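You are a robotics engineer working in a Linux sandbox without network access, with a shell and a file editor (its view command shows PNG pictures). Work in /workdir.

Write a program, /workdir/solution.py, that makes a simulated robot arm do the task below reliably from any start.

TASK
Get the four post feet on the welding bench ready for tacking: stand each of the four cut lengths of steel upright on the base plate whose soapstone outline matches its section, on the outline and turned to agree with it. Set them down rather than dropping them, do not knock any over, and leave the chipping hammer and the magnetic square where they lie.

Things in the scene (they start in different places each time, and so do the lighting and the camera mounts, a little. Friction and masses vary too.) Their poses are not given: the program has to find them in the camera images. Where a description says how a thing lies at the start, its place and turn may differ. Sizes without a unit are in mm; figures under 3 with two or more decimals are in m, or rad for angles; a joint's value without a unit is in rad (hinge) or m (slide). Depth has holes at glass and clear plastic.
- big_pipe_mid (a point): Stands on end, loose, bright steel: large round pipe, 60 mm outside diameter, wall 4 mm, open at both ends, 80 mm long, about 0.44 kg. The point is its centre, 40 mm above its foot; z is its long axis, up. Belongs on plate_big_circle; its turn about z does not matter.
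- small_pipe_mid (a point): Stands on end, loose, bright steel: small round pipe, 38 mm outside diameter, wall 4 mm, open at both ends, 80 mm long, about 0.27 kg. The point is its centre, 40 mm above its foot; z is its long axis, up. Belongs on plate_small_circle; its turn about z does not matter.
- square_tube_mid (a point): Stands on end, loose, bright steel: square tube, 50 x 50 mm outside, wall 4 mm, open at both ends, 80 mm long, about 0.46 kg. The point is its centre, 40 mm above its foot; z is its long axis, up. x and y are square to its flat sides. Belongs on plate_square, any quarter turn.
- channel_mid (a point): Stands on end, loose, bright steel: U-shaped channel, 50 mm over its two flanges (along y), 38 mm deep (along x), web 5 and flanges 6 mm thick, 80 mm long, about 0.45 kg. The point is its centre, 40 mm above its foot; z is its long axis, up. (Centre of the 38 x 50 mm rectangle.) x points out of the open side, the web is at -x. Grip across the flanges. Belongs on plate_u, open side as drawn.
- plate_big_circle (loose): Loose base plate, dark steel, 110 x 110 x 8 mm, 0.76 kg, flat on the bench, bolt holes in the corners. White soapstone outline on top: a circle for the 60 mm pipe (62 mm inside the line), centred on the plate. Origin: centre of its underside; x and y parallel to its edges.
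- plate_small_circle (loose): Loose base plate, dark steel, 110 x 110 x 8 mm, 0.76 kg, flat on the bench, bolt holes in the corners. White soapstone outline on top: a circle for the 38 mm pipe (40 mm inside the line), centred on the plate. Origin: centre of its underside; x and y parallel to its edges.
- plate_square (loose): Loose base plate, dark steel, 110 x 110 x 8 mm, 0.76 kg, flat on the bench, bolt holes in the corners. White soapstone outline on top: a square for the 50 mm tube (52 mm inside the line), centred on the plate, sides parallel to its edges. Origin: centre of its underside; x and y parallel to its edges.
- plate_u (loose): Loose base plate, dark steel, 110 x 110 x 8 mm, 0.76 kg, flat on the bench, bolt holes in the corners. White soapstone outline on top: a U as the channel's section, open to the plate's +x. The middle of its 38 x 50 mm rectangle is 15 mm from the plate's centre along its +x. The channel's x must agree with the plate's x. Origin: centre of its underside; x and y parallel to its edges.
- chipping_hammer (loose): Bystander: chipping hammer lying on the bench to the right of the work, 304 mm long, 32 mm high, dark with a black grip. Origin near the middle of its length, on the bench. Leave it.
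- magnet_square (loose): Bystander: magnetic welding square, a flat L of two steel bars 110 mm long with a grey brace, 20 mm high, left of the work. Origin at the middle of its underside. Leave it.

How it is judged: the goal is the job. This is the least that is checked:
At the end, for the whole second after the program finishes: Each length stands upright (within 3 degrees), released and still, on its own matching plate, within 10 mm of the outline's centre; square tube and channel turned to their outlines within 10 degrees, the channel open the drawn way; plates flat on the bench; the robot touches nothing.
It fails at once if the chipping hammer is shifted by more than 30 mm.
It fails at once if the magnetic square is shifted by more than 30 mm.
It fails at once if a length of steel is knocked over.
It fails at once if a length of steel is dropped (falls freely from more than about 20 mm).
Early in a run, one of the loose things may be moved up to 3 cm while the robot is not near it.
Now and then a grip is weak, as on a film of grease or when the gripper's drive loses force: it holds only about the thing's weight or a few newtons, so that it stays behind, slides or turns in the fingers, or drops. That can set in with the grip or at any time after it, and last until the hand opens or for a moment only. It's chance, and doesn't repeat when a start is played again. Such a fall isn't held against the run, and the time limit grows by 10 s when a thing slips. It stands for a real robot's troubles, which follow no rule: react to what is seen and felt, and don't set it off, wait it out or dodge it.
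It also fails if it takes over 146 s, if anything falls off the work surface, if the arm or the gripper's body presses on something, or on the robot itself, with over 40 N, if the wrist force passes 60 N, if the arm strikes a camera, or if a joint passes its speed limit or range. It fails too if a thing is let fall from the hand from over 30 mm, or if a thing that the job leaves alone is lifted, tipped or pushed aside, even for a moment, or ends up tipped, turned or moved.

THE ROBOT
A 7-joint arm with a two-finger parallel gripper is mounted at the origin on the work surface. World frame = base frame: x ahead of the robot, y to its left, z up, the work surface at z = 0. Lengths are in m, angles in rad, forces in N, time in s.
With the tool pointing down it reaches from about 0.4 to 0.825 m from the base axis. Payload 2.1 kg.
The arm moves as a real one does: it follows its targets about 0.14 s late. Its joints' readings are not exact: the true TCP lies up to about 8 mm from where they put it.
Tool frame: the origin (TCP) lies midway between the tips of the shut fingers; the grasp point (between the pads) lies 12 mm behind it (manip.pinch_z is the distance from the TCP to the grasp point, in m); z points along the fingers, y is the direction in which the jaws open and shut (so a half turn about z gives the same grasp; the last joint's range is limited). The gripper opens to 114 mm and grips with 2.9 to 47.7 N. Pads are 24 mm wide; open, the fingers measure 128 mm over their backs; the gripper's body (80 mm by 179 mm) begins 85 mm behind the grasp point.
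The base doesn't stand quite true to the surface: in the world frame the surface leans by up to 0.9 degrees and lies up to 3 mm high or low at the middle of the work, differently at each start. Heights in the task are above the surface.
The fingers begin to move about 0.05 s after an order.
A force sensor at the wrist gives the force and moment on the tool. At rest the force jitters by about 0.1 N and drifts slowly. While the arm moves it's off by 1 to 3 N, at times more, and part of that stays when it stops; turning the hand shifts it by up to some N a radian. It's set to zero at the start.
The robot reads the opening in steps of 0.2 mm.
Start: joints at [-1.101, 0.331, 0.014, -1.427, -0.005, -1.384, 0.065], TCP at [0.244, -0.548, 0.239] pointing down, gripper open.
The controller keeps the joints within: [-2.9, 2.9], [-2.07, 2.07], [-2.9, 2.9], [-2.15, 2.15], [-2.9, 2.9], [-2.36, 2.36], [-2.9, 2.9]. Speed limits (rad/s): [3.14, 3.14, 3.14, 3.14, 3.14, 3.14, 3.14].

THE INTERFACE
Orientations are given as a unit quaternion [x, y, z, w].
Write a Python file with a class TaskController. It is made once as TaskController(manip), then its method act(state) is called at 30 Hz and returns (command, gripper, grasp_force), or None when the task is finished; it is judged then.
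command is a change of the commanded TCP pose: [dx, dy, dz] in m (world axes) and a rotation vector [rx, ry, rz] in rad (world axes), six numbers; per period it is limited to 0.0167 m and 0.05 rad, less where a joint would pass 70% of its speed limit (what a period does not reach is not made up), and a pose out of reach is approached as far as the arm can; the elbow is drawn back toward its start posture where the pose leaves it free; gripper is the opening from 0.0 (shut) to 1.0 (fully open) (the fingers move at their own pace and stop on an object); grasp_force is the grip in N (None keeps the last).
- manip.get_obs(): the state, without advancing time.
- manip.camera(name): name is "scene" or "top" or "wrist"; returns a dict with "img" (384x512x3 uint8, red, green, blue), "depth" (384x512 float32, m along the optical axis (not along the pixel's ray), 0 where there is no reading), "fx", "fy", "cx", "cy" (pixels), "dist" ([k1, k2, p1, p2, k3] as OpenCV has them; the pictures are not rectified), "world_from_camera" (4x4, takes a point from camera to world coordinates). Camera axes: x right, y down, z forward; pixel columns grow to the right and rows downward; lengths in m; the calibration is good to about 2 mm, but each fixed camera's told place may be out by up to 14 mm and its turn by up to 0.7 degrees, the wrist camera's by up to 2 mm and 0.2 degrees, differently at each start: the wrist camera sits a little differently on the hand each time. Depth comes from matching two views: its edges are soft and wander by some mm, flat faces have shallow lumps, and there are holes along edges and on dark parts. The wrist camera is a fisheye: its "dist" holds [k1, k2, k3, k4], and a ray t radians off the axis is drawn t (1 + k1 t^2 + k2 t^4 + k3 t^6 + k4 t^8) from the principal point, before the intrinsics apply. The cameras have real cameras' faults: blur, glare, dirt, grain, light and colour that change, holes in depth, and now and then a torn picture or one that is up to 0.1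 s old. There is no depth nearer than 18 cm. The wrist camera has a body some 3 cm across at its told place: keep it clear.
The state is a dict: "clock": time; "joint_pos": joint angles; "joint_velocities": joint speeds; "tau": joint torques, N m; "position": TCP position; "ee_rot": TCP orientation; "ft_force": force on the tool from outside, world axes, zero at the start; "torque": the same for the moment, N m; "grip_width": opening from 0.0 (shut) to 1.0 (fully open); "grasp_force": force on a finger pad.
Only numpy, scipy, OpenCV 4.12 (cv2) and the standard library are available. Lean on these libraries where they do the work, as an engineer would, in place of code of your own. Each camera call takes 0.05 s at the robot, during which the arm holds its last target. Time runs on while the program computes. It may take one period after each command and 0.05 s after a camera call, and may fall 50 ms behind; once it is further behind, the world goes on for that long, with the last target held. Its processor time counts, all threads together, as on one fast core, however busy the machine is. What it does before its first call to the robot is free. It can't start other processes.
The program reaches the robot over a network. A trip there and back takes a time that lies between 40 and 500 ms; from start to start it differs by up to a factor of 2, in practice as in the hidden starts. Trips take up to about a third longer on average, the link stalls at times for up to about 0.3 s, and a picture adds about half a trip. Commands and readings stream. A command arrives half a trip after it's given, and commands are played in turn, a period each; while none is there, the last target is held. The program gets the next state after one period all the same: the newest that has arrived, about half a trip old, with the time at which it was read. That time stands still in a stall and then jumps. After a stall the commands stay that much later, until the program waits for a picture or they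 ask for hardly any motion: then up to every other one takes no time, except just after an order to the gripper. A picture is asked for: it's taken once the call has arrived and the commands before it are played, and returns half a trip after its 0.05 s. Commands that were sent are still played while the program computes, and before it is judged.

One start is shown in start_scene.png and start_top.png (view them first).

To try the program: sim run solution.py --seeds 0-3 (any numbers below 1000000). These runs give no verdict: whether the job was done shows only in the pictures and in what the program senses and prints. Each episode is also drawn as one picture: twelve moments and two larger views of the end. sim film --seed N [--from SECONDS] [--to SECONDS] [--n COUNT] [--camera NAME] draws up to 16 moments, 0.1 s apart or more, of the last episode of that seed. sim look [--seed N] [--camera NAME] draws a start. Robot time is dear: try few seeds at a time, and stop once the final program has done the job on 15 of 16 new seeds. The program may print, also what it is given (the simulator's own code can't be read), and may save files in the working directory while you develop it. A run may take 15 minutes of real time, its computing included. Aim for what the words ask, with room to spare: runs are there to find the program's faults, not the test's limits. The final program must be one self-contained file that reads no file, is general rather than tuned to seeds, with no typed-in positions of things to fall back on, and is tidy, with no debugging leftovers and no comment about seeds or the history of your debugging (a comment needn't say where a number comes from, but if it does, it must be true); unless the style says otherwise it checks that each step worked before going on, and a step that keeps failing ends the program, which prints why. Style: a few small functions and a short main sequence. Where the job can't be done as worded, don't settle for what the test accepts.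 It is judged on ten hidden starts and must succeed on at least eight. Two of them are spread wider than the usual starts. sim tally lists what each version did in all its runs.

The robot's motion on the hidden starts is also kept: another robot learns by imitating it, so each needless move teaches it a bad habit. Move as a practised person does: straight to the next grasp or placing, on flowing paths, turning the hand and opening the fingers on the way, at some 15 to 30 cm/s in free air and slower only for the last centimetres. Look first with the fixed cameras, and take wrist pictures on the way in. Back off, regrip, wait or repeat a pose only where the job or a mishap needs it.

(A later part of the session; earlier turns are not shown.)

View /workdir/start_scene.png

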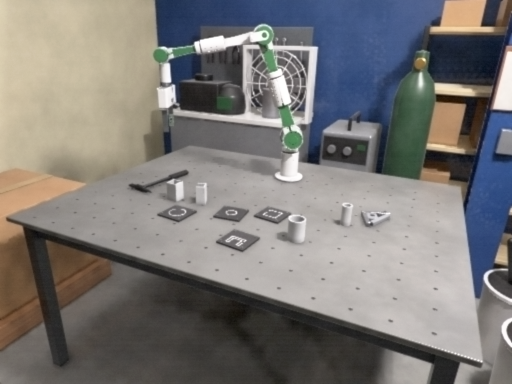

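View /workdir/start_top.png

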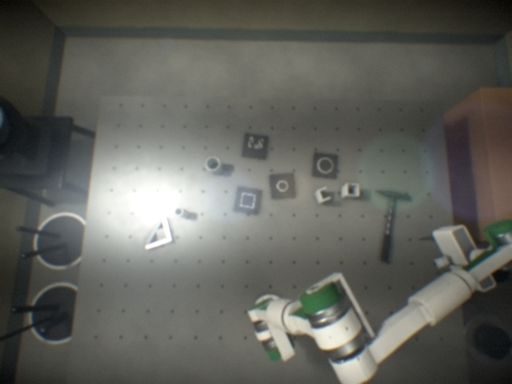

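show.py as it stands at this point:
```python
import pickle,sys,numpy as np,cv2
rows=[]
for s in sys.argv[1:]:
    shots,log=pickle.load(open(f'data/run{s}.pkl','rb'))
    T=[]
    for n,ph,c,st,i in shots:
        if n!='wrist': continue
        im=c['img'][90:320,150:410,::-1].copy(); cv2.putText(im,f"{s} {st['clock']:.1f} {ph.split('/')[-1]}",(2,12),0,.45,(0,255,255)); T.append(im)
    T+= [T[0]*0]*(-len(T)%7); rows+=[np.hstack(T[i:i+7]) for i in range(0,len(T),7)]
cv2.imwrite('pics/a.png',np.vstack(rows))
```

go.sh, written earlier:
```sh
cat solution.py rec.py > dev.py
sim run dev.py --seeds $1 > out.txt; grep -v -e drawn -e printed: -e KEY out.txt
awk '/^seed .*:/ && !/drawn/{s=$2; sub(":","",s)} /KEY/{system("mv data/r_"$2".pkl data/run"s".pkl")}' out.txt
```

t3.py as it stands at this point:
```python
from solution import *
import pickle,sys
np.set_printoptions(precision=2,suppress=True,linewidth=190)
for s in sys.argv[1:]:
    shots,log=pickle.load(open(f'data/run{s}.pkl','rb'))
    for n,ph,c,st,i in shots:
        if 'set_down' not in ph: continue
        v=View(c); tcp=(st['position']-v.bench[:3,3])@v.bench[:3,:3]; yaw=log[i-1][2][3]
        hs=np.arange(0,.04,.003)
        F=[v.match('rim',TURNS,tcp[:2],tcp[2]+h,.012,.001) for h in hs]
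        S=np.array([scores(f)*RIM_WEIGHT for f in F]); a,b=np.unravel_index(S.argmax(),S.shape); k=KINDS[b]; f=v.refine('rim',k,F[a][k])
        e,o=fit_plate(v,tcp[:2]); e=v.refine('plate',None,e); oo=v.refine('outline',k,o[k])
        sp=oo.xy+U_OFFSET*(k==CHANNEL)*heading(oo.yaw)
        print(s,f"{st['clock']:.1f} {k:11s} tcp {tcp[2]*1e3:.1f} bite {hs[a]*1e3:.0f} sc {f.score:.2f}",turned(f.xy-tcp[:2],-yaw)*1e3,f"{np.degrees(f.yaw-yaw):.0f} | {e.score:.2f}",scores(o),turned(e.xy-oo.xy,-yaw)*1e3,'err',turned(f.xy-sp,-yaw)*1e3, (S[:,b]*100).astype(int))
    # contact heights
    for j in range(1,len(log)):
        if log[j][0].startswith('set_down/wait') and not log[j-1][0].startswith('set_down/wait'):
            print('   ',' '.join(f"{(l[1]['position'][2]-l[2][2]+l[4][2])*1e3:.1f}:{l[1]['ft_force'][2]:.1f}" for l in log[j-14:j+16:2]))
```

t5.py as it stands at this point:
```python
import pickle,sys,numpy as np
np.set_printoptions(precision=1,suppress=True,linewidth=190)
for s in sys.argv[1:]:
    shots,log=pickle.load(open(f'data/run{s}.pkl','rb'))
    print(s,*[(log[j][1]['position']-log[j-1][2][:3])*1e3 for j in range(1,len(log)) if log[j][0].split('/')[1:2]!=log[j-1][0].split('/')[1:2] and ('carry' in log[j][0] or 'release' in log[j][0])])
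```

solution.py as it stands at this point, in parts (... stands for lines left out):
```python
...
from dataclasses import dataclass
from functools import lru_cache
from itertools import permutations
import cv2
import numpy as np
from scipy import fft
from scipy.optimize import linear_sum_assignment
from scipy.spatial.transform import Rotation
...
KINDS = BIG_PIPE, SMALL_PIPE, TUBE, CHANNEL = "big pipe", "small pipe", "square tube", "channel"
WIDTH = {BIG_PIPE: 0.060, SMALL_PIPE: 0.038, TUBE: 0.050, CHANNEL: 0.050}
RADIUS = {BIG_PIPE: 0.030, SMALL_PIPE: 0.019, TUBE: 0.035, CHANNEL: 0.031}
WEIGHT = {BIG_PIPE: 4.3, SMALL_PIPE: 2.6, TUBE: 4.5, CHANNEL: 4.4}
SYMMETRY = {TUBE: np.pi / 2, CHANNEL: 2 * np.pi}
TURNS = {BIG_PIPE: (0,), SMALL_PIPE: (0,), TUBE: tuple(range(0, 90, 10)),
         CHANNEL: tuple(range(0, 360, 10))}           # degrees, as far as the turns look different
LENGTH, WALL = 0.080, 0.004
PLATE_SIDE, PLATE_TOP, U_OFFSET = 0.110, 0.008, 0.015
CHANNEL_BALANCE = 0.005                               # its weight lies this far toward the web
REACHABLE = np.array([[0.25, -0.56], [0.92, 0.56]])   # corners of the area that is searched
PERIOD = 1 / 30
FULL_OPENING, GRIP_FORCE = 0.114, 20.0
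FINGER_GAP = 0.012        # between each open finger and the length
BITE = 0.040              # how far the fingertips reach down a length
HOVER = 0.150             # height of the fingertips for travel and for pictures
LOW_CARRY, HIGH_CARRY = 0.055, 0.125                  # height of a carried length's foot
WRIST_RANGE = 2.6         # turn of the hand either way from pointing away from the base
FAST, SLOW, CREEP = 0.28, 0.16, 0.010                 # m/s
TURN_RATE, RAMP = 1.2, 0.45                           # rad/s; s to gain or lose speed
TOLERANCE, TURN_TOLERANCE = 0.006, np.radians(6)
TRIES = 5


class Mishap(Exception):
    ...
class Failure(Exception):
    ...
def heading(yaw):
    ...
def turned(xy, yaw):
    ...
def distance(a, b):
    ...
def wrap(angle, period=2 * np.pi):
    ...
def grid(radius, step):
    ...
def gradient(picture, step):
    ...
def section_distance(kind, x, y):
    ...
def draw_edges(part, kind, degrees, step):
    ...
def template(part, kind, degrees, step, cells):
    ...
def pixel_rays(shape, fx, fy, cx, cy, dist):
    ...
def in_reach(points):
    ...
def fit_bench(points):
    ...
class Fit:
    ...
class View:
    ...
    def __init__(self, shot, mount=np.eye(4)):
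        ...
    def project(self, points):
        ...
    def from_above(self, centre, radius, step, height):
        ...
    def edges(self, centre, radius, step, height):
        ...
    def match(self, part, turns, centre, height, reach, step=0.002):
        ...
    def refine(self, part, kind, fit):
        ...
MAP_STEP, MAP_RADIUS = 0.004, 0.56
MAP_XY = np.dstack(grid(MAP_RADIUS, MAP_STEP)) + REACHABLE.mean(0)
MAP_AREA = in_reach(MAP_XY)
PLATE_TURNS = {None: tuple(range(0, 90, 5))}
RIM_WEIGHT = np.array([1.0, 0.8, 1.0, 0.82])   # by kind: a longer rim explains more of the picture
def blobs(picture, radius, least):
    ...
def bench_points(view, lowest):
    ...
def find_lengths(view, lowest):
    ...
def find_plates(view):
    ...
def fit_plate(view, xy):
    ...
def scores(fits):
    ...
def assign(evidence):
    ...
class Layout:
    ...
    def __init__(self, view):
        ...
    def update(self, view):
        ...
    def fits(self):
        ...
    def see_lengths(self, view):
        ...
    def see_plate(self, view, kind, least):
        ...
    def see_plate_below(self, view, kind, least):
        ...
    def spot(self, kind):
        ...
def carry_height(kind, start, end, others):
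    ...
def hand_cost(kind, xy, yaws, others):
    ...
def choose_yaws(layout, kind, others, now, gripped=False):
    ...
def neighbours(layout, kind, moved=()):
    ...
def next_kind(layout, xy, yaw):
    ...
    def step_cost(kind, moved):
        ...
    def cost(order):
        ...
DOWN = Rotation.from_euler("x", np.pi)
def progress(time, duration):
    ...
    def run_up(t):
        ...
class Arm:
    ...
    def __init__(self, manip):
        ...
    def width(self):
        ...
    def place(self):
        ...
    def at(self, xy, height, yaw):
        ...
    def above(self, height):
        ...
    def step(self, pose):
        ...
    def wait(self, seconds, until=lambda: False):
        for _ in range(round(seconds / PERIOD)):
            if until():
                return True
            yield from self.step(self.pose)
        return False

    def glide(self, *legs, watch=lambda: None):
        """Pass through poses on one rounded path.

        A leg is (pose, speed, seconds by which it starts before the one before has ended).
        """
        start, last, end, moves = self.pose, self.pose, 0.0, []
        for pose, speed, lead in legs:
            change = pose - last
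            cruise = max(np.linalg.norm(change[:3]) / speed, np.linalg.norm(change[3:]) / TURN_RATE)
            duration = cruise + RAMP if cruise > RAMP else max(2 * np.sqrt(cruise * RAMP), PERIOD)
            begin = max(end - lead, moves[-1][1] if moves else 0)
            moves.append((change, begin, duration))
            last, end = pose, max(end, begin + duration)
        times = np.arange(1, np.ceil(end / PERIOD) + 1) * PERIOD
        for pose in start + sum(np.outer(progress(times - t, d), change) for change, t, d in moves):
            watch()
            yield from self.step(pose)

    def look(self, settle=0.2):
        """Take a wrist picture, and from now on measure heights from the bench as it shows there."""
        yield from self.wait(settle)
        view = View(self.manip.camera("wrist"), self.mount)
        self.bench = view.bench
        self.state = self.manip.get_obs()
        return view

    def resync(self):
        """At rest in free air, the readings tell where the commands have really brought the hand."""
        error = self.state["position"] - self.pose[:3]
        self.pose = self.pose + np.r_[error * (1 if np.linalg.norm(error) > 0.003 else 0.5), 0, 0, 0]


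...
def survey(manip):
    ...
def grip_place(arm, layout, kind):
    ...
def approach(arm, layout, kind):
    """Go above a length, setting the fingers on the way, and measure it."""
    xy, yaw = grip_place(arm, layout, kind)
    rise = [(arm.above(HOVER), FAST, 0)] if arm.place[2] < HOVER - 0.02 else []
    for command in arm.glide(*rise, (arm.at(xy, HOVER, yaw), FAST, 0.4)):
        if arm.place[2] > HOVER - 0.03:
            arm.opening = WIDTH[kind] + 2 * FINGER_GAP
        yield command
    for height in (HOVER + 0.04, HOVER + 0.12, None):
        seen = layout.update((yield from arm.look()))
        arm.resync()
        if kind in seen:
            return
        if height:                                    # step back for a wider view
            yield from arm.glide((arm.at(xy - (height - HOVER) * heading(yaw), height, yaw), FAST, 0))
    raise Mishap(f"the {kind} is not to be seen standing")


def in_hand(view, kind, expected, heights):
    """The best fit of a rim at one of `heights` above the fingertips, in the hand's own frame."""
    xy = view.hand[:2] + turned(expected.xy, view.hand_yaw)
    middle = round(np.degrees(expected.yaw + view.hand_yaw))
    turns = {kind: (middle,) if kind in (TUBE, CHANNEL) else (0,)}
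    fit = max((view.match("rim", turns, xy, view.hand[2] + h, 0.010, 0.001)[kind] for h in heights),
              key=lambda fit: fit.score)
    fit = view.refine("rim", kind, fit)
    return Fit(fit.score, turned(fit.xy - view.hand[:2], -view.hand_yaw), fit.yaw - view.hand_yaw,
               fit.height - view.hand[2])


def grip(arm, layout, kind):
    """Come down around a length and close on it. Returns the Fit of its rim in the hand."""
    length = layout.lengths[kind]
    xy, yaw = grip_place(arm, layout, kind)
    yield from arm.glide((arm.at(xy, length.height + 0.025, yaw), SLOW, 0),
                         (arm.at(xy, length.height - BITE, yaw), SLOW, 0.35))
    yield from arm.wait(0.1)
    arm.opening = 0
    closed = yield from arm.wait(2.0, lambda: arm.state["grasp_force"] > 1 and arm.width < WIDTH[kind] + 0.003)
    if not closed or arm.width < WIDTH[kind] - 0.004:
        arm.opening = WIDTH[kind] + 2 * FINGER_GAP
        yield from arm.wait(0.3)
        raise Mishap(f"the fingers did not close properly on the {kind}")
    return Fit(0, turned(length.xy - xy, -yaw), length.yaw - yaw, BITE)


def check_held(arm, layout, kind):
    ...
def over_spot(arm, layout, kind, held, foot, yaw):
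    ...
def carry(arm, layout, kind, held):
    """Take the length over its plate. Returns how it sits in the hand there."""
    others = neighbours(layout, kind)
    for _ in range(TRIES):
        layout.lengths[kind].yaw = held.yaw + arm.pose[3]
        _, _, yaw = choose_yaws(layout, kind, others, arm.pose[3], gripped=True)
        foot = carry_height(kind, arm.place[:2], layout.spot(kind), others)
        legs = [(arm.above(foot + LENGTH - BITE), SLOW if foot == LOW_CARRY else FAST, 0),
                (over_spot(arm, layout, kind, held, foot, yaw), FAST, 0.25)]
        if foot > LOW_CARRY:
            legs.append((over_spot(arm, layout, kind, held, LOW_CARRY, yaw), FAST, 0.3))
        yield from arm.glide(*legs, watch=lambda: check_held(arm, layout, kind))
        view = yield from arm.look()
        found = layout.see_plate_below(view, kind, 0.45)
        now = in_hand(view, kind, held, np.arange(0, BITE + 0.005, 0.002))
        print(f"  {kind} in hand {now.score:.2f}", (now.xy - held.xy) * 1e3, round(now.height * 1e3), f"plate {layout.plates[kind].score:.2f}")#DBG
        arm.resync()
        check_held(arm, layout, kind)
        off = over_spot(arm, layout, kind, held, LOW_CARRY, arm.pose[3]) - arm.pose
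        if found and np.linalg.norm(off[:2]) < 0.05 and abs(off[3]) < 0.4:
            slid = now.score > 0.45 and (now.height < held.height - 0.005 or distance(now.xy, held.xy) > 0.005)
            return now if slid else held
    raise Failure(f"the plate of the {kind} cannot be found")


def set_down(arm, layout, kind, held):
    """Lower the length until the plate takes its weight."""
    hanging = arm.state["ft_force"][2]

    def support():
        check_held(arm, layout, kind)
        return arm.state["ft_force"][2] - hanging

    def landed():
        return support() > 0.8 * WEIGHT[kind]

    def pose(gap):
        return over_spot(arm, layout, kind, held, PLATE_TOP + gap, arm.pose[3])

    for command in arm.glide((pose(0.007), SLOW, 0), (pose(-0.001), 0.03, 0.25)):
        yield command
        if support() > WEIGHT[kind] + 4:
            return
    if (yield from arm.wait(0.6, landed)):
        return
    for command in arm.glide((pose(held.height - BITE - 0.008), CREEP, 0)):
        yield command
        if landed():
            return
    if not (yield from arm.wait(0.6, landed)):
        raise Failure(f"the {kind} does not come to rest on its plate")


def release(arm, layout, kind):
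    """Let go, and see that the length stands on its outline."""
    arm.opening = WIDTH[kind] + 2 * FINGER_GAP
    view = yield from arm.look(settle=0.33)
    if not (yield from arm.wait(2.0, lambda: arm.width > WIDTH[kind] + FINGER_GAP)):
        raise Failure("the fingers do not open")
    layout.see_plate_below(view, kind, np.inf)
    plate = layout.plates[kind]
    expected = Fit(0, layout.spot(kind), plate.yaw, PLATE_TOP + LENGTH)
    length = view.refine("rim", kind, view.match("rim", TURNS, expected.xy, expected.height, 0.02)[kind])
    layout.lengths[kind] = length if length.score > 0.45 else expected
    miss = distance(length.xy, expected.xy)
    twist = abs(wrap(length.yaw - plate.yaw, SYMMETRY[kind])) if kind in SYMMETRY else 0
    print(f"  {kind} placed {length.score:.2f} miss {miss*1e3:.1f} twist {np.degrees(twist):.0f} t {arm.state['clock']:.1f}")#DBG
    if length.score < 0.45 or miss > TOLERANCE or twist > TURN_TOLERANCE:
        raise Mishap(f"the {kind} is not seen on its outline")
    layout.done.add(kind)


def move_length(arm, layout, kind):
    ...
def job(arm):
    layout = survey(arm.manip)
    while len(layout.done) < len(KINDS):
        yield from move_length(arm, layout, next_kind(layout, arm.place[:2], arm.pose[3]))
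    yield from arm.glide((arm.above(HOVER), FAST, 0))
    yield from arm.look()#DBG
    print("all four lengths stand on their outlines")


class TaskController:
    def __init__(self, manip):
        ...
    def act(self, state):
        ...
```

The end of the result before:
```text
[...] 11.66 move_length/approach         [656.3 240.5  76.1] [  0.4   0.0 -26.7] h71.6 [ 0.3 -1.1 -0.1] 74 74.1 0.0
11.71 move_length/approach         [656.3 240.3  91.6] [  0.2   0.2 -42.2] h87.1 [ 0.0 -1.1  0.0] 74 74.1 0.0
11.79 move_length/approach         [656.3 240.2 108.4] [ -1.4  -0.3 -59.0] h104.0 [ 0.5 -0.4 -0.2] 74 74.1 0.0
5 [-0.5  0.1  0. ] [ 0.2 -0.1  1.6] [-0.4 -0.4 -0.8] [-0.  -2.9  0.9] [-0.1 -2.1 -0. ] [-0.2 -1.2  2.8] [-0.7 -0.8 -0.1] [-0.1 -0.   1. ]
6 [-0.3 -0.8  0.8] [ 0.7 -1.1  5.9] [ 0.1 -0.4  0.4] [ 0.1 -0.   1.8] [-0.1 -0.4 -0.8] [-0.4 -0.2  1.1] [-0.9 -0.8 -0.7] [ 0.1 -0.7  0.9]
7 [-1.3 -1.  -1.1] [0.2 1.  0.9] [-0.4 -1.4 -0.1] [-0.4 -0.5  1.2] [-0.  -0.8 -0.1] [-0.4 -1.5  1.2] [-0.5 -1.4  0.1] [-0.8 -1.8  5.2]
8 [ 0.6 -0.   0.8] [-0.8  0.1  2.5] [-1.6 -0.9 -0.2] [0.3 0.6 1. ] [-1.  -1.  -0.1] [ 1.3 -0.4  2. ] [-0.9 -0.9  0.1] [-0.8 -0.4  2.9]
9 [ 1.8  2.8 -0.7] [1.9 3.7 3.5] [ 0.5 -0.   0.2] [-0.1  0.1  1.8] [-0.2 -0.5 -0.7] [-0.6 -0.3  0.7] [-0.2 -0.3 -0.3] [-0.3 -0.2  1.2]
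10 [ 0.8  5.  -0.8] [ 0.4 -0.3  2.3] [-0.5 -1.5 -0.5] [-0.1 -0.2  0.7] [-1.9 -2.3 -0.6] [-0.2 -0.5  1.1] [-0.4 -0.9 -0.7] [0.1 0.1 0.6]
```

```bash
cd /workdir; python3 - <<'E'
s=open('solution.py').read()
def rep(a,b):
    global s
    assert s.count(a)==1,(a,s.count(a)); s=s.replace(a,b)
a=s.index('    def glide(self'); b=s.index('    def look(self')
s=s[:a]+'''    def glide(self, *legs):
        """Pass through poses on one rounded path.

        A leg is (pose, speed, corner): the next leg sets in when this one has `corner` left to go.
        """
        last, begin, moves = self.pose, 0.0, []
        for pose, speed, corner in legs:
            change = pose - last
            size = max(np.linalg.norm(change[:3]), np.linalg.norm(change[3:]) * speed / TURN_RATE, 1e-6)
            cruise = size / speed
            duration = cruise + RAMP if cruise > RAMP else 2 * np.sqrt(cruise * RAMP)
            moves.append((change, begin, duration))
            times = np.linspace(0, duration, 100)
            last, begin = pose, begin + np.interp(size - corner, size * progress(times, duration), times)
        times = np.arange(1, np.ceil(max(t + d for _, t, d in moves) / PERIOD) + 1) * PERIOD
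        for pose in self.pose + sum(np.outer(progress(times - t, d), change) for change, t, d in moves):
            yield from self.step(pose)

'''+s[b:]
a=s.index('    def resync(self'); b=s.index('# -------',a)
s=s[:a]+'''    def resync(self, gain):
        """Draw the commanded pose toward the readings; wholly so if the arm could not follow."""
        error = self.manip.get_obs()["position"] - self.pose[:3]
        self.pose = self.pose + np.r_[error * (1 if np.linalg.norm(error) > 0.010 else gain), 0, 0, 0]


'''+s[b:]
rep("FAST, SLOW, CREEP = 0.28, 0.16, 0.010 ","FAST, SLOW, CREEP = 0.28, 0.030, 0.010")
rep("1.2, 0.45 ","1.2, 0.60 ")
rep("[(arm.above(HOVER), FAST, 0)] if","[(arm.above(HOVER), FAST, 0.05)] if")
rep("(arm.at(xy, HOVER, yaw), FAST, 0.4)","(arm.at(xy, HOVER, yaw), FAST, 0)")
rep("        arm.resync()\n        if kind in seen","        arm.resync(0)\n        if kind in seen")
rep("yaw), SLOW, 0),\n                         (arm.at(xy, length.height - BITE, yaw), SLOW, 0.35))","yaw), FAST, 0.025),\n                         (arm.at(xy, length.height - BITE, yaw), FAST / 2, 0))")
rep('''SLOW if foot == LOW_CARRY else FAST, 0),
                (over_spot(arm, layout, kind, held, foot, yaw), FAST, 0.25)]''','''FAST, 0.22 * foot),
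                (over_spot(arm, layout, kind, held, foot, yaw), FAST, 0.02)]''')
rep("LOW_CARRY, yaw), FAST, 0.3))","LOW_CARRY, yaw), FAST, 0))")
rep("        yield from arm.glide(*legs, watch=lambda: check_held(arm, layout, kind))\n","        for command in arm.glide(*legs):\n            yield command\n            check_held(arm, layout, kind)\n")
rep("        arm.resync()\n        check_held","        arm.resync(0)\n        check_held")
rep('''            slid = now.score > 0.45 and (now.height < held.height - 0.005 or distance(now.xy, held.xy) > 0.005)
            return now if slid else held
''','''            return now if now.score > 0.4 else held
''')
rep("np.arange(0, BITE + 0.005, 0.002)","np.arange(BITE, -0.001, -0.002)")
rep('''    fit = max((view.match("rim", turns, xy, view.hand[2] + h, 0.010, 0.001)[kind] for h in heights),
              key=lambda fit: fit.score)
''','''    fits = [view.match("rim", turns, xy, view.hand[2] + h, 0.012, 0.001)[kind] for h in heights]
    # Lower down looks much like further back, and it is likelier to have slid straight down.
    fit = max(fits, key=lambda fit: fit.score - 50 * abs((fit.xy - xy) @ heading(view.hand_yaw)))
''')
rep("arm.glide((pose(0.007), SLOW, 0), (pose(-0.001), 0.03, 0.25))","arm.glide((pose(0.008), FAST, 0.012), (pose(-0.002), SLOW, 0))")
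rep("0.8 * WEIGHT","0.6 * WEIGHT")
rep('''        raise Failure("the fingers do not open")
''','''        raise Failure("the fingers do not open")
    arm.resync(0.4)
''')
rep('''    layout = survey(arm.manip)
''','''    yield from arm.wait(0.1)
    layout = survey(arm.manip)
    arm.resync(1)
    print("start", arm.pose[:3])#DBG
''')
open('solution.py','w').write(s)
E
sed -i 's/^from solution/from solution/' t5.py; sh go.sh 11-18; python3 t5.py 11 12 13 14 15 16 17 18
```

```text
seed 11: ran (39.64 s, 0.23 s of it while the program computed)
  peaks (forces smoothed over 0.04 s; joint_speed as a share of its limit): {'wrist_N': 10.74, 'joint_speed': 0.45}
    start [ 0.24757213 -0.54794813  0.23828744]
      small pipe in hand 0.29 [0. 0.] 36 plate 0.52
      small pipe placed 0.54 miss 2.0 twist 0 t 8.6
      square tube in hand 0.59 [-0.98509485  0.17201204] 40 plate 0.55
      square tube placed 0.79 miss 2.0 twist 1 t 18.8
      big pipe in hand 0.42 [-1.1105998  -0.87553874] 40 plate 0.75
      big pipe placed 0.55 miss 1.0 twist 0 t 26.7
      channel in hand 0.87 [-0.25816874  0.96609984] 40 plate 0.82
      channel placed 0.92 miss 3.2 twist 6 t 36.8
    all four lengths stand on their outlines
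seed 12: ran (64.73 s, 0.26 s of it while the program computed)
  peaks (forces smoothed over 0.04 s; joint_speed as a share of its limit): {'wrist_N': 9.15, 'joint_speed': 0.43}
    start [ 0.24659888 -0.54721698  0.23843671]
      big pipe in hand 0.63 [-0.50024125  1.32278445] 38 plate 0.74
      big pipe placed 0.89 miss 2.8 twist 0 t 11.6
      channel in hand 0.90 [-0.53287851  1.30997729] 36 plate 0.75
      channel placed 0.92 miss 9.5 twist 5 t 21.9
    21.9 s: the channel is not seen on its outline
      channel in hand 0.90 [-0.43931446  1.34424805] 36 plate 0.64
      channel placed 0.92 miss 10.4 twist 6 t 29.6
    29.6 s: the channel is not seen on its outline
      channel in hand 0.92 [-0.42978658  1.34732457] 38 plate 0.66
      channel placed 0.93 miss 10.8 twist 4 t 36.0
    36.0 s: the channel is not seen on its outline
      channel in hand 0.92 [-0.41834099  1.35092221] 38 plate 0.66
      channel placed 0.93 miss 1.0 twist 0 t 42.5
      square tube in hand 0.40 [-0.35153025  1.96886426] 38 plate 0.88
      square tube placed 0.51 miss 1.4 twist 0 t 52.8
      small pipe in hand 0.32 [-0.35217591  1.96874887] 40 plate 0.61
      small pipe placed 0.61 miss 1.4 twist 0 t 61.8
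    all four lengths stand on their outlines
seed 13: ran (46.92 s, 0.23 s of it while the program computed)
  peaks (forces smoothed over 0.04 s; joint_speed as a share of its limit): {'wrist_N': 10.51, 'joint_speed': 0.42}
    start [ 0.24607917 -0.54740409  0.23576936]
      small pipe in hand 0.79 [-0.91342632  0.40700412] 36 plate 0.60
      small pipe placed 0.73 miss 2.2 twist 0 t 12.4
      channel in hand 0.44 [-0.99030359  0.13892013] 32 plate 0.73
      channel placed 0.74 miss 2.0 twist 0 t 23.6
      square tube in hand 0.63 [0.13794358 0.99044009] 36 plate 0.53
      square tube placed 0.71 miss 1.0 twist 0 t 34.1
      big pipe in hand 0.57 [-0.81641201  1.15476034] 36 plate 0.74
      big pipe placed 0.61 miss 1.4 twist 0 t 44.0
    all four lengths stand on their outlines
seed 14: ran (49.07 s, 0.23 s of it while the program computed)
  peaks (forces smoothed over 0.04 s; joint_speed as a share of its limit): {'wrist_N': 7.05, 'joint_speed': 0.45}
    start [ 0.246036   -0.54749079  0.23843796]
      big pipe in hand 0.77 [-0.50789319  1.31986534] 38 plate 0.65
      big pipe placed 0.88 miss 2.8 twist 0 t 11.5
    17.2 s: the square tube slipped out of the fingers
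      square tube in hand 0.45 [-0.64056785  2.14235217] 40 plate 0.92
      square tube placed 0.73 miss 2.0 twist 2 t 26.4
      small pipe in hand 0.55 [-0.57339713  2.16129955] 38 plate 0.65
      small pipe placed 0.89 miss 1.4 twist 0 t 36.8
      channel in hand 0.34 [0.21110178 3.59936606] 2 plate 0.78
      channel placed 0.79 miss 2.0 twist 0 t 46.1
    all four lengths stand on their outlines
seed 15: ran (47.57 s, 0.21 s of it while the program computed)
  peaks (forces smoothed over 0.04 s; joint_speed as a share of its limit): {'wrist_N': 10.66, 'joint_speed': 0.34}
    start [ 0.24794845 -0.54646629  0.23824798]
      square tube in hand 0.68 [1.02436747 3.86660979] 36 plate 0.58
      square tube placed 0.91 miss 4.2 twist 2 t 11.0
      channel in hand 0.55 [0.63199184 4.07438171] 36 plate 0.72
      channel placed 0.88 miss 2.2 twist 1 t 21.8
      big pipe in hand 0.46 [-0.3704041   3.98281318] 32 plate 0.74
      big pipe placed 0.58 miss 1.4 twist 0 t 31.8
      small pipe in hand 0.51 [-0.37417006  3.98246114] 34 plate 0.50
      small pipe placed 0.80 miss 1.4 twist 0 t 44.7
    all four lengths stand on their outlines
seed 16: ran (49.18 s, 0.18 s of it while the program computed)
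  peaks (forces smoothed over 0.04 s; joint_speed as a share of its limit): {'wrist_N': 15.18, 'joint_speed': 0.5}
    start [ 0.2452588  -0.54573722  0.23389276]
      channel in hand 0.50 [0.81215447 1.15775866] 30 plate 0.83
      channel placed 0.91 miss 3.6 twist 0 t 11.9
      small pipe in hand 0.51 [-0.17461122  0.98463746] 38 plate 0.56
      small pipe placed 0.79 miss 1.4 twist 0 t 22.0
      big pipe in hand 0.78 [-1.15873694  0.8107581 ] 36 plate 0.78
      big pipe placed 0.86 miss 1.0 twist 0 t 33.8
      square tube in hand 0.73 [0.13689616 0.9905854 ] 36 plate 0.59
      square tube placed 0.88 miss 2.2 twist 1 t 46.3
    all four lengths stand on their outlines
seed 17: ran (44.88 s, 0.15 s of it while the program computed)
  peaks (forces smoothed over 0.04 s; joint_speed as a share of its limit): {'wrist_N': 11.2, 'joint_speed': 0.23}
    start [ 0.24811136 -0.54651595  0.23574178]
      channel in hand 0.80 [-0.0513842  2.2354775] 36 plate 0.84
      channel placed 0.93 miss 5.8 twist 3 t 12.2
      small pipe in hand 0.39 [-0.47908066  1.3305945 ] 30 plate 0.58
      small pipe placed 0.57 miss 2.2 twist 0 t 20.7
      big pipe in hand 0.57 [0.84821319 1.81122456] 34 plate 0.77
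      big pipe placed 0.64 miss 1.0 twist 0 t 31.2
      square tube in hand 0.53 [0.16883862 1.99286064] 36 plate 0.60
      square tube placed 0.82 miss 0.0 twist 1 t 42.0
    all four lengths stand on their outlines
seed 18: ran (51.61 s, 0.29 s of it while the program computed)
  peaks (forces smoothed over 0.04 s; joint_speed as a share of its limit): {'wrist_N': 8.89, 'joint_speed': 0.43}
    start [ 0.24718559 -0.544938    0.23390367]
      channel in hand 0.88 [-1.73437701  0.99596003] 36 plate 0.85
      channel placed 0.93 miss 9.2 twist 0 t 12.3
    12.3 s: the channel is not seen on its outline
      channel in hand 0.90 [0.49906319 0.8665656 ] 34 plate 0.65
      channel placed 0.92 miss 1.0 twist 1 t 20.1
      big pipe in hand 0.85 [-0.24353368  0.96989244] 36 plate 0.74
      big pipe placed 0.83 miss 2.2 twist 0 t 30.4
      square tube in hand 0.75 [-0.00458869  0.99998947] 38 plate 0.64
      square tube placed 0.79 miss 0.0 twist 0 t 40.3
      small pipe in hand 0.80 [-0.00620402  0.99998075] 38 plate 0.57
      small pipe placed 0.85 miss 0.0 twist 0 t 48.8
    all four lengths stand on their outlines
8 run
11 [-3.3  0.3  0.1] [-3.6 -0.2  2.6] [-1.3 -0.1  0.5] [-1.8 -0.1  3. ] [-0.8  0.3  0.5] [-0.7  0.1  3.8] [-1.3 -0.1 -0.3] [-0.8  0.   2.2]
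12 [-2.8 -0.4 -0.4] [-2.7 -1.1  0.5] [-1.8 -0.9  0.1] [-1.9 -0.6  3.5] [-1.7 -1.6 -0.2] [-2.  -0.7  2.9] [-1.  -0.9 -0. ] [-0.9 -0.1  0.8] [-1.  -0.6 -0.1] [-0.6  0.   0.7] [-1.2 -1.  -0.2] [-0.9 -0.6  2.7] [-0.9 -0.4  0.6] [-0.9  0.3  2.6]
13 [-1.7 -0.5  2.7] [-2.1 -0.8  5.6] [-2.8 -1.   0.8] [-1.8 -0.7  7.5] [-1.2 -0.9  0.9] [-1.5 -0.6  4.4] [-1.1 -0.6 -0.2] [-0.8 -0.4  3.2]
14 [-2.6 -0.4 -0.2] [-1.9 -0.9  0.3] [-1.4 -0.5  0. ] [-1.3 -1.   0.1] [-1.1 -0.6  3. ] [-1.  -0.   0.4] [-0.6 -0.1  0.8] [-0.8 -1.   0.2] [0.2 0.1 2.7]
15 [-4.5 -1.2 -0.2] [-3.4 -2.   3.9] [-3.2 -2.1 -0.2] [-2.9 -1.   3.9] [-2.7 -1.4 -0.4] [-0.8 -0.1  3.3] [-2.7 -1.9 -0.2] [-1.  -0.5  4.7]
16 [-0.2 -3.3  4.1] [-1.  -2.6  8.4] [-0.3 -1.2  3. ] [-0.7 -1.4  3.1] [-0.7 -1.2  1.6] [-0.8 -1.1  5.9] [-0.5 -1.1  1.2] [-0.8 -0.7  7.1]
17 [-3.5 -1.   2.7] [-4.2 -1.7  7.3] [-1.7 -1.6  1.6] [-3.  -1.   3.9] [-2.3 -1.9  0.4] [-2.  -0.6  4.3] [-1.9 -1.   0.6] [-1.1 -0.3  6.1]
18 [-3.7 -2.4  4.2] [-3.1 -3.3  8.1] [-1.9 -2.2  2.6] [-2.1 -2.   5.9] [-1.4 -1.3  1.4] [-1.2 -1.4  4.8] [-0.1 -1.3  0.7] [-0.8 -0.8  0.8] [-0.8 -0.9  0.2] [-0.4 -0.6  0.8]
```

```bash
cd /workdir; python3 show.py 12 18 14
```

View /workdir/pics/a.png

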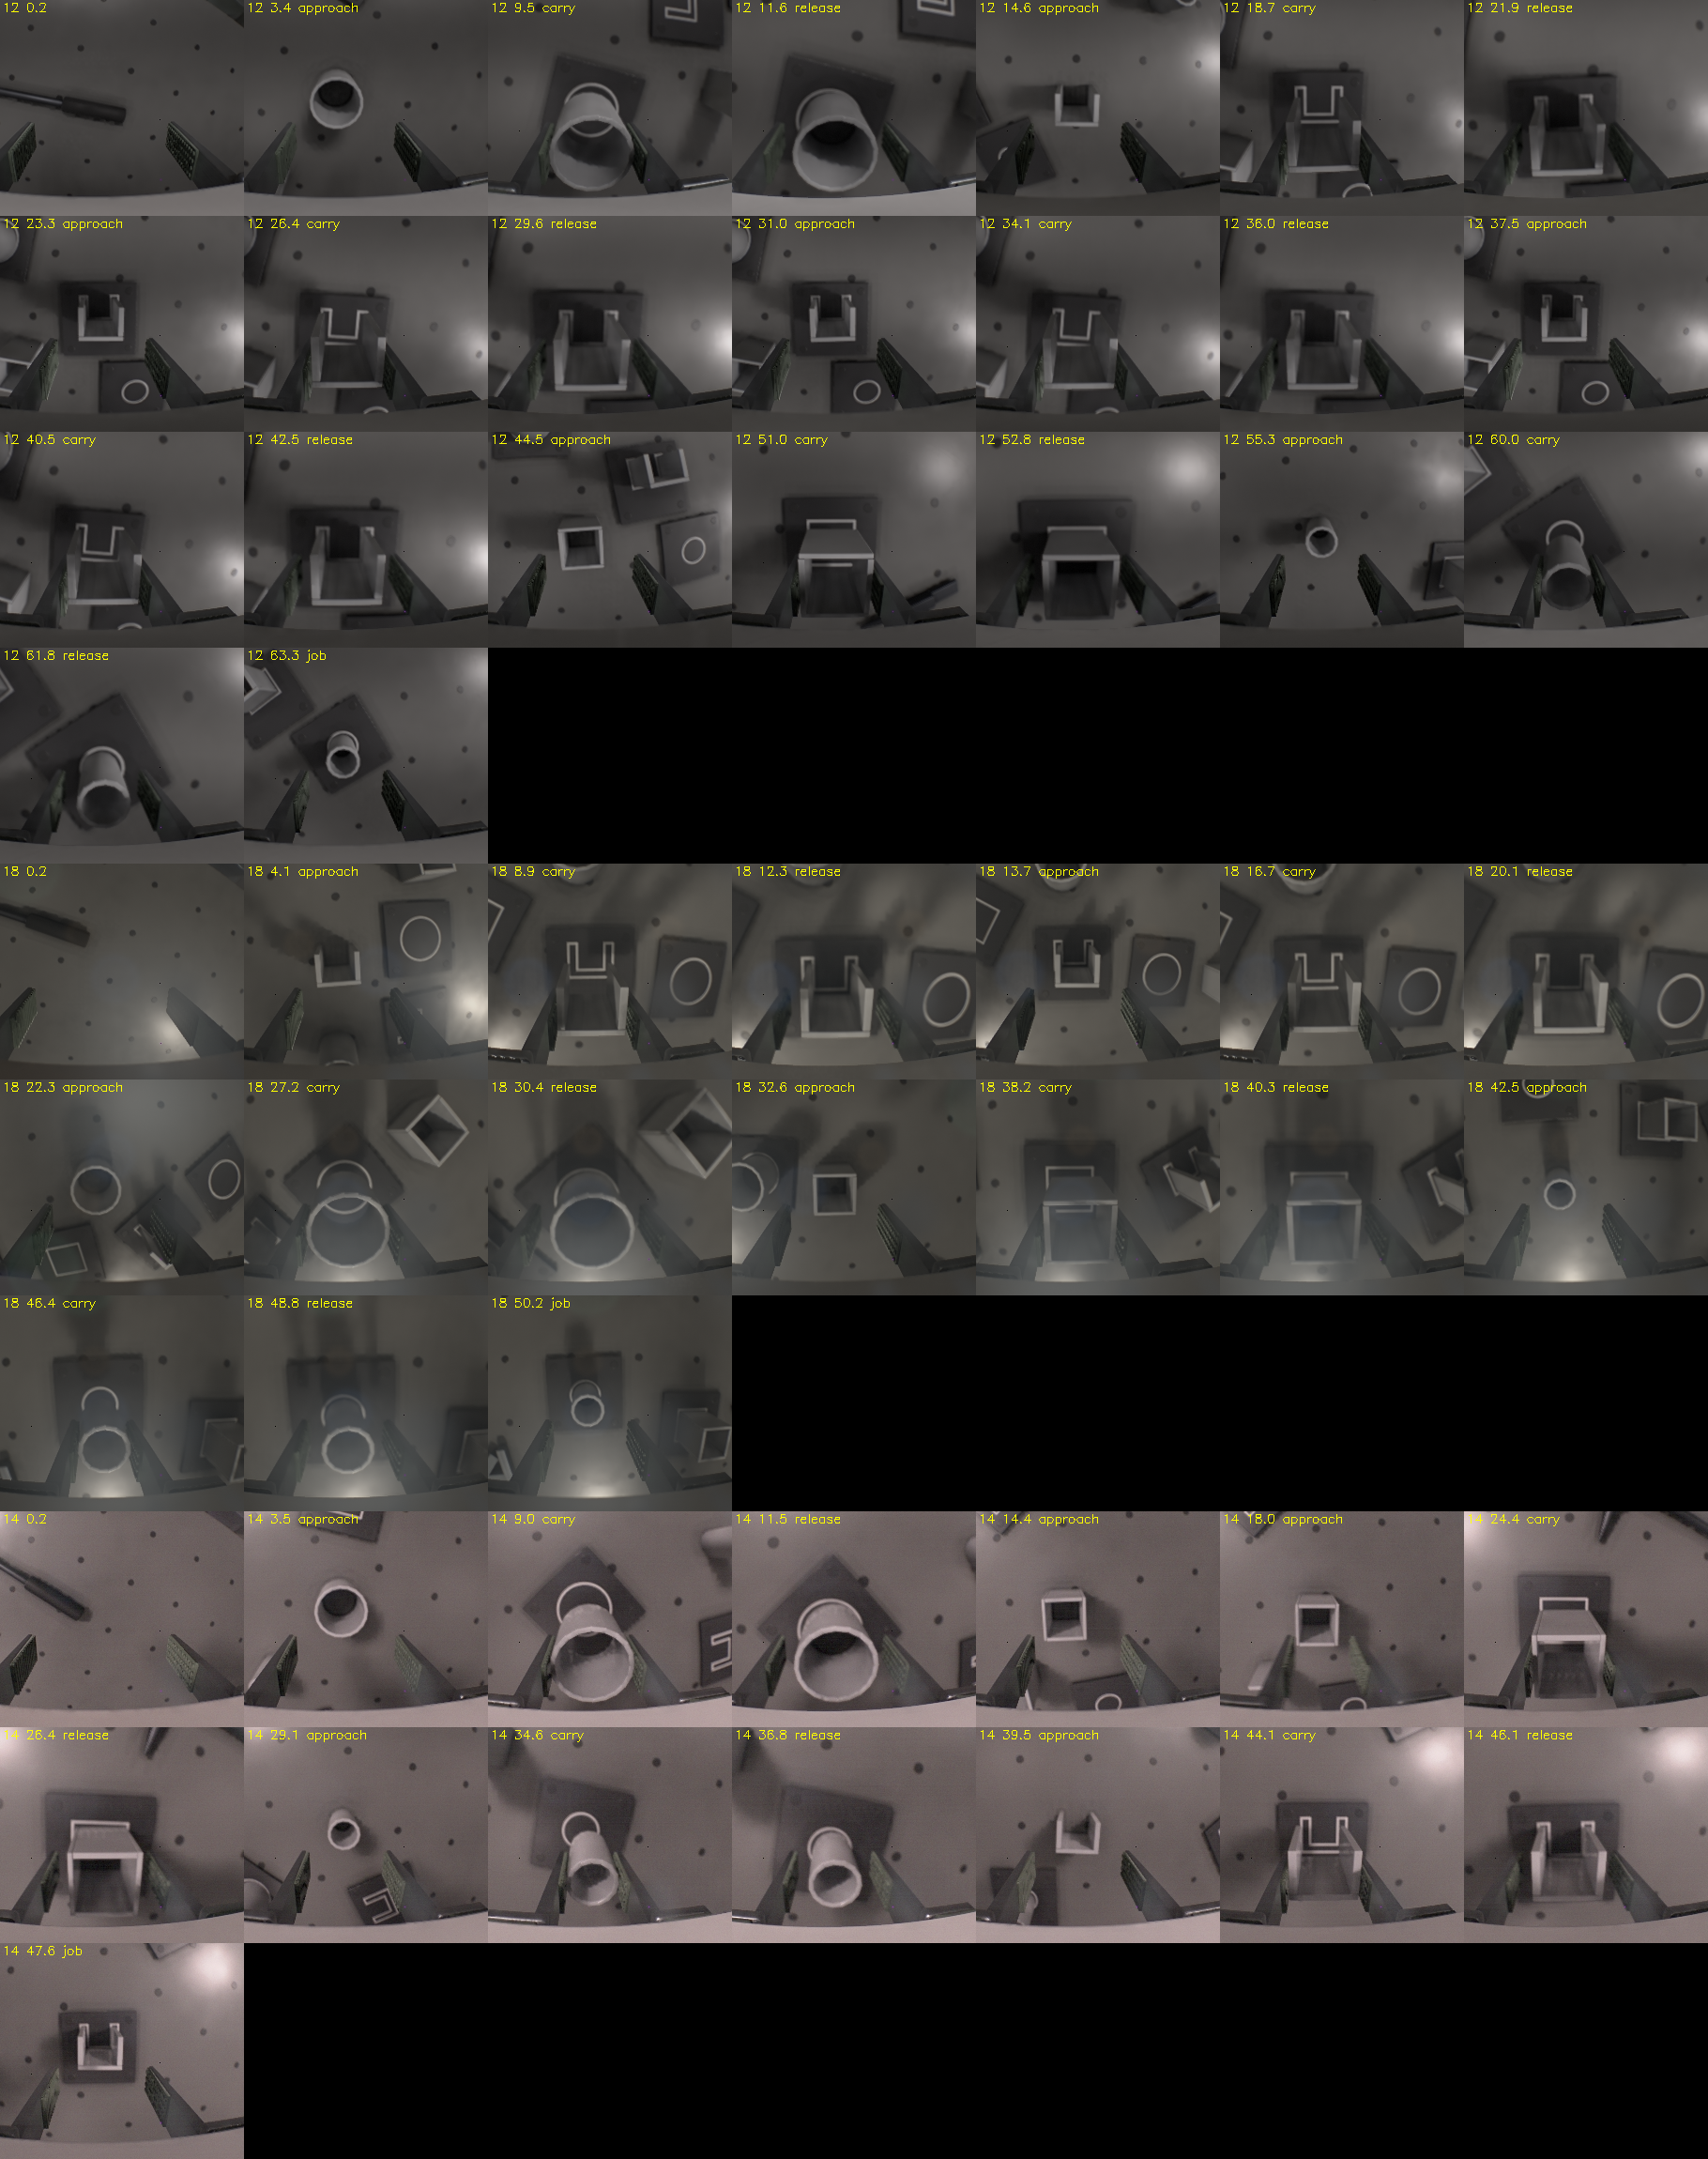

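```bash
cd /workdir; cat > t6.py <<'E'
import solution
from solution import *
import pickle,sys
np.set_printoptions(precision=1,suppress=True,linewidth=190)
cases=[]
for s in range(5,19):
    shots,log=pickle.load(open(f'data/run{s}.pkl','rb'))
    st=log[0][1]; hand=np.eye(4); hand[:3]=np.c_[Rotation.from_quat(st["ee_rot"]).as_matrix(), st["position"]]
    mount=np.linalg.inv(hand)@shots[0][2]['world_from_camera']
    for n,ph,c,st,i in shots:
        if 'approach' in ph: last=(View(c,mount),i)
        if 'carry' not in ph: continue
        a,j=last
        while 'carry' not in log[j][0]: j+=1
        g=log[j][1]; p=(g['position']-a.bench[:3,3])@a.bench[:3,:3]; yaw=log[j][2][3]
        F=min(find_lengths(a,.072),key=lambda f:distance(f[TUBE].xy,p[:2])); k=KINDS[np.argmax(scores(F)*RIM_WEIGHT)]; f=a.refine('rim',k,F[k])
        cases.append((s,k,View(c,mount),Fit(0,turned(f.xy-p[:2],-yaw),f.yaw-yaw,f.height-p[2])))
import inspect,textwrap
src=textwrap.dedent(inspect.getsource(View.edges))
for knee in (30,15,8):
  ns=dict(vars(solution)); exec(src.replace(', 30)',f', {knee})'),ns); View.edges=ns['edges']
  D=[]
  for s,k,v,e in cases:
    xy=v.hand[:2]+turned(e.xy,v.hand_yaw); turns={k:(round(np.degrees(e.yaw+v.hand_yaw)),) if k in SYMMETRY else (0,)}
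    ds=np.arange(30,-41,-2)
    fits=[v.match('rim',turns,xy,v.hand[2]+e.height+d/1e3,.007,.001)[k] for d in ds]
    D.append([(f.score,*turned(f.xy-xy,-v.hand_yaw)*1e3) for f in fits])
  D=np.array(D)
  print('knee',knee,'nominal score',np.sort(D[:,15,0])[[0,1,3,10,30]]*100,'dx',np.percentile(D[:,15,1],[0,10,50,90,100]),'dy',np.percentile(D[:,15,2],[0,10,50,90,100]))
  for pen in (.025,.05,.1):
    for bonus in (0,.08):
      out=[]
      for slide in (0,4,8,16,30):
        m=(ds<=slide)&(ds>=slide-40); S=D[:,m,0]-pen*np.abs(D[:,m,1])-.03*np.maximum(np.abs(D[:,m,2])-3,0); S[:,0]+=bonus
        e=ds[m][S.argmax(1)]; out.append(f"{slide}: {np.percentile(e,[0,10,50,90,100]).astype(int)}")
      print(pen,bonus,*out)
E
OMP_NUM_THREADS=1 python3 t6.py
```

```text
knee 30 nominal score [28.4 31.2 37.8 45.2 69.3] dx [-5.  -1.3 -0.4  0.2  0.9] dy [-3.1 -0.9  0.9  2.   6.9]
0.025 0 0: [-40  -6  -2   0   0] 4: [-32  -4  -2   0   4] 8: [-32  -4  -2   0   6] 16: [-12  -4  -2   0   6] 30: [-10  -4  -2   0   6]
0.025 0.08 0: [-32   0   0   0   0] 4: [-32  -4  -2   4   4] 8: [-32  -4  -2   4   8] 16: [-12  -4  -2   0   6] 30: [-10  -4  -2   0   6]
0.05 0 0: [-40  -4   0   0   0] 4: [-32  -2   0   2   4] 8: [-32  -2   0   2   6] 16: [-16  -2   0   2   6] 30: [-10  -2   0   2   6]
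0.05 0.08 0: [-32   0   0   0   0] 4: [-32  -2   0   4   4] 8: [-32  -2   0   2   8] 16: [-16  -2   0   2   6] 30: [-10  -2   0   2   6]
0.1 0 0: [-36  -2   0   0   0] 4: [-36  -2   0   2   4] 8: [-32  -2   0   2   6] 16: [-12  -2   0   2   6] 30: [-10  -2   0   2   6]
0.1 0.08 0: [-36   0   0   0   0] 4: [-36  -2   0   4   4] 8: [-32  -2   0   2   8] 16: [-12  -2   0   2   6] 30: [-10  -2   0   2   6]
knee 15 nominal score [28.5 31.2 37.9 47.3 71.8] dx [-5.  -1.3 -0.4  0.2  1.2] dy [-3.1 -0.9  0.9  2.   6.9]
0.025 0 0: [-38  -6  -2   0   0] 4: [-32  -4  -2   0   4] 8: [-32  -4  -2   0   6] 16: [-16  -4  -2   0   6] 30: [-10  -4  -2   0   6]
0.025 0.08 0: [-32  -2   0   0   0] 4: [-32  -4  -2   4   4] 8: [-32  -4  -2   0   8] 16: [-16  -4  -2   0   6] 30: [-10  -4  -2   0   6]
0.05 0 0: [-38  -4   0   0   0] 4: [-32  -2   0   2   4] 8: [-32  -2   0   2   6] 16: [-16  -2   0   2   6] 30: [-8 -2  0  4  6]
0.05 0.08 0: [-36   0   0   0   0] 4: [-32  -2   0   4   4] 8: [-32  -2   0   4   8] 16: [-16  -2   0   2   6] 30: [-8 -2  0  4  6]
0.1 0 0: [-36  -2   0   0   0] 4: [-36  -2   0   2   4] 8: [-32  -2   0   2   6] 16: [-16  -2   0   2   6] 30: [-2 -2  0  4 10]
0.1 0.08 0: [-36   0   0   0   0] 4: [-34  -2   0   4   4] 8: [-32  -2   0   2   8] 16: [-16  -2   0   2   6] 30: [-2 -2  0  4 10]
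knee 8 nominal score [28.1 31.  37.4 48.4 72.3] dx [-3.6 -1.3 -0.4  0.3  1.2] dy [-3.1 -0.9  0.9  2.2  6.9]
0.025 0 0: [-32  -6  -2   0   0] 4: [-32  -4  -2   0   4] 8: [-32  -4  -2   0   6] 16: [-18  -4  -2   0   6] 30: [-10  -4  -2   0   6]
0.025 0.08 0: [-32  -2   0   0   0] 4: [-32  -4  -2   4   4] 8: [-32  -4  -2   8   8] 16: [-18  -4  -2   0   6] 30: [-10  -4  -2   0   6]
0.05 0 0: [-38  -4   0   0   0] 4: [-32  -4   0   2   4] 8: [-32  -4   0   2   6] 16: [-18  -4   0   2   6] 30: [-8 -2  0  4  6]
0.05 0.08 0: [-36   0   0   0   0] 4: [-32  -4   0   4   4] 8: [-32  -4   0   4   8] 16: [-18  -4   0   2   6] 30: [-8 -2  0  4  6]
0.1 0 0: [-36  -2   0   0   0] 4: [-34  -2   0   2   4] 8: [-32  -2   0   2   6] 16: [-18  -2   0   2   6] 30: [-4 -2  0  4 10]
0.1 0.08 0: [-36   0   0   0   0] 4: [-34  -2   0   4   4] 8: [-32  -2   0   2   8] 16: [-18  -2   0   2   6] 30: [-4 -2  0  4 10]
```

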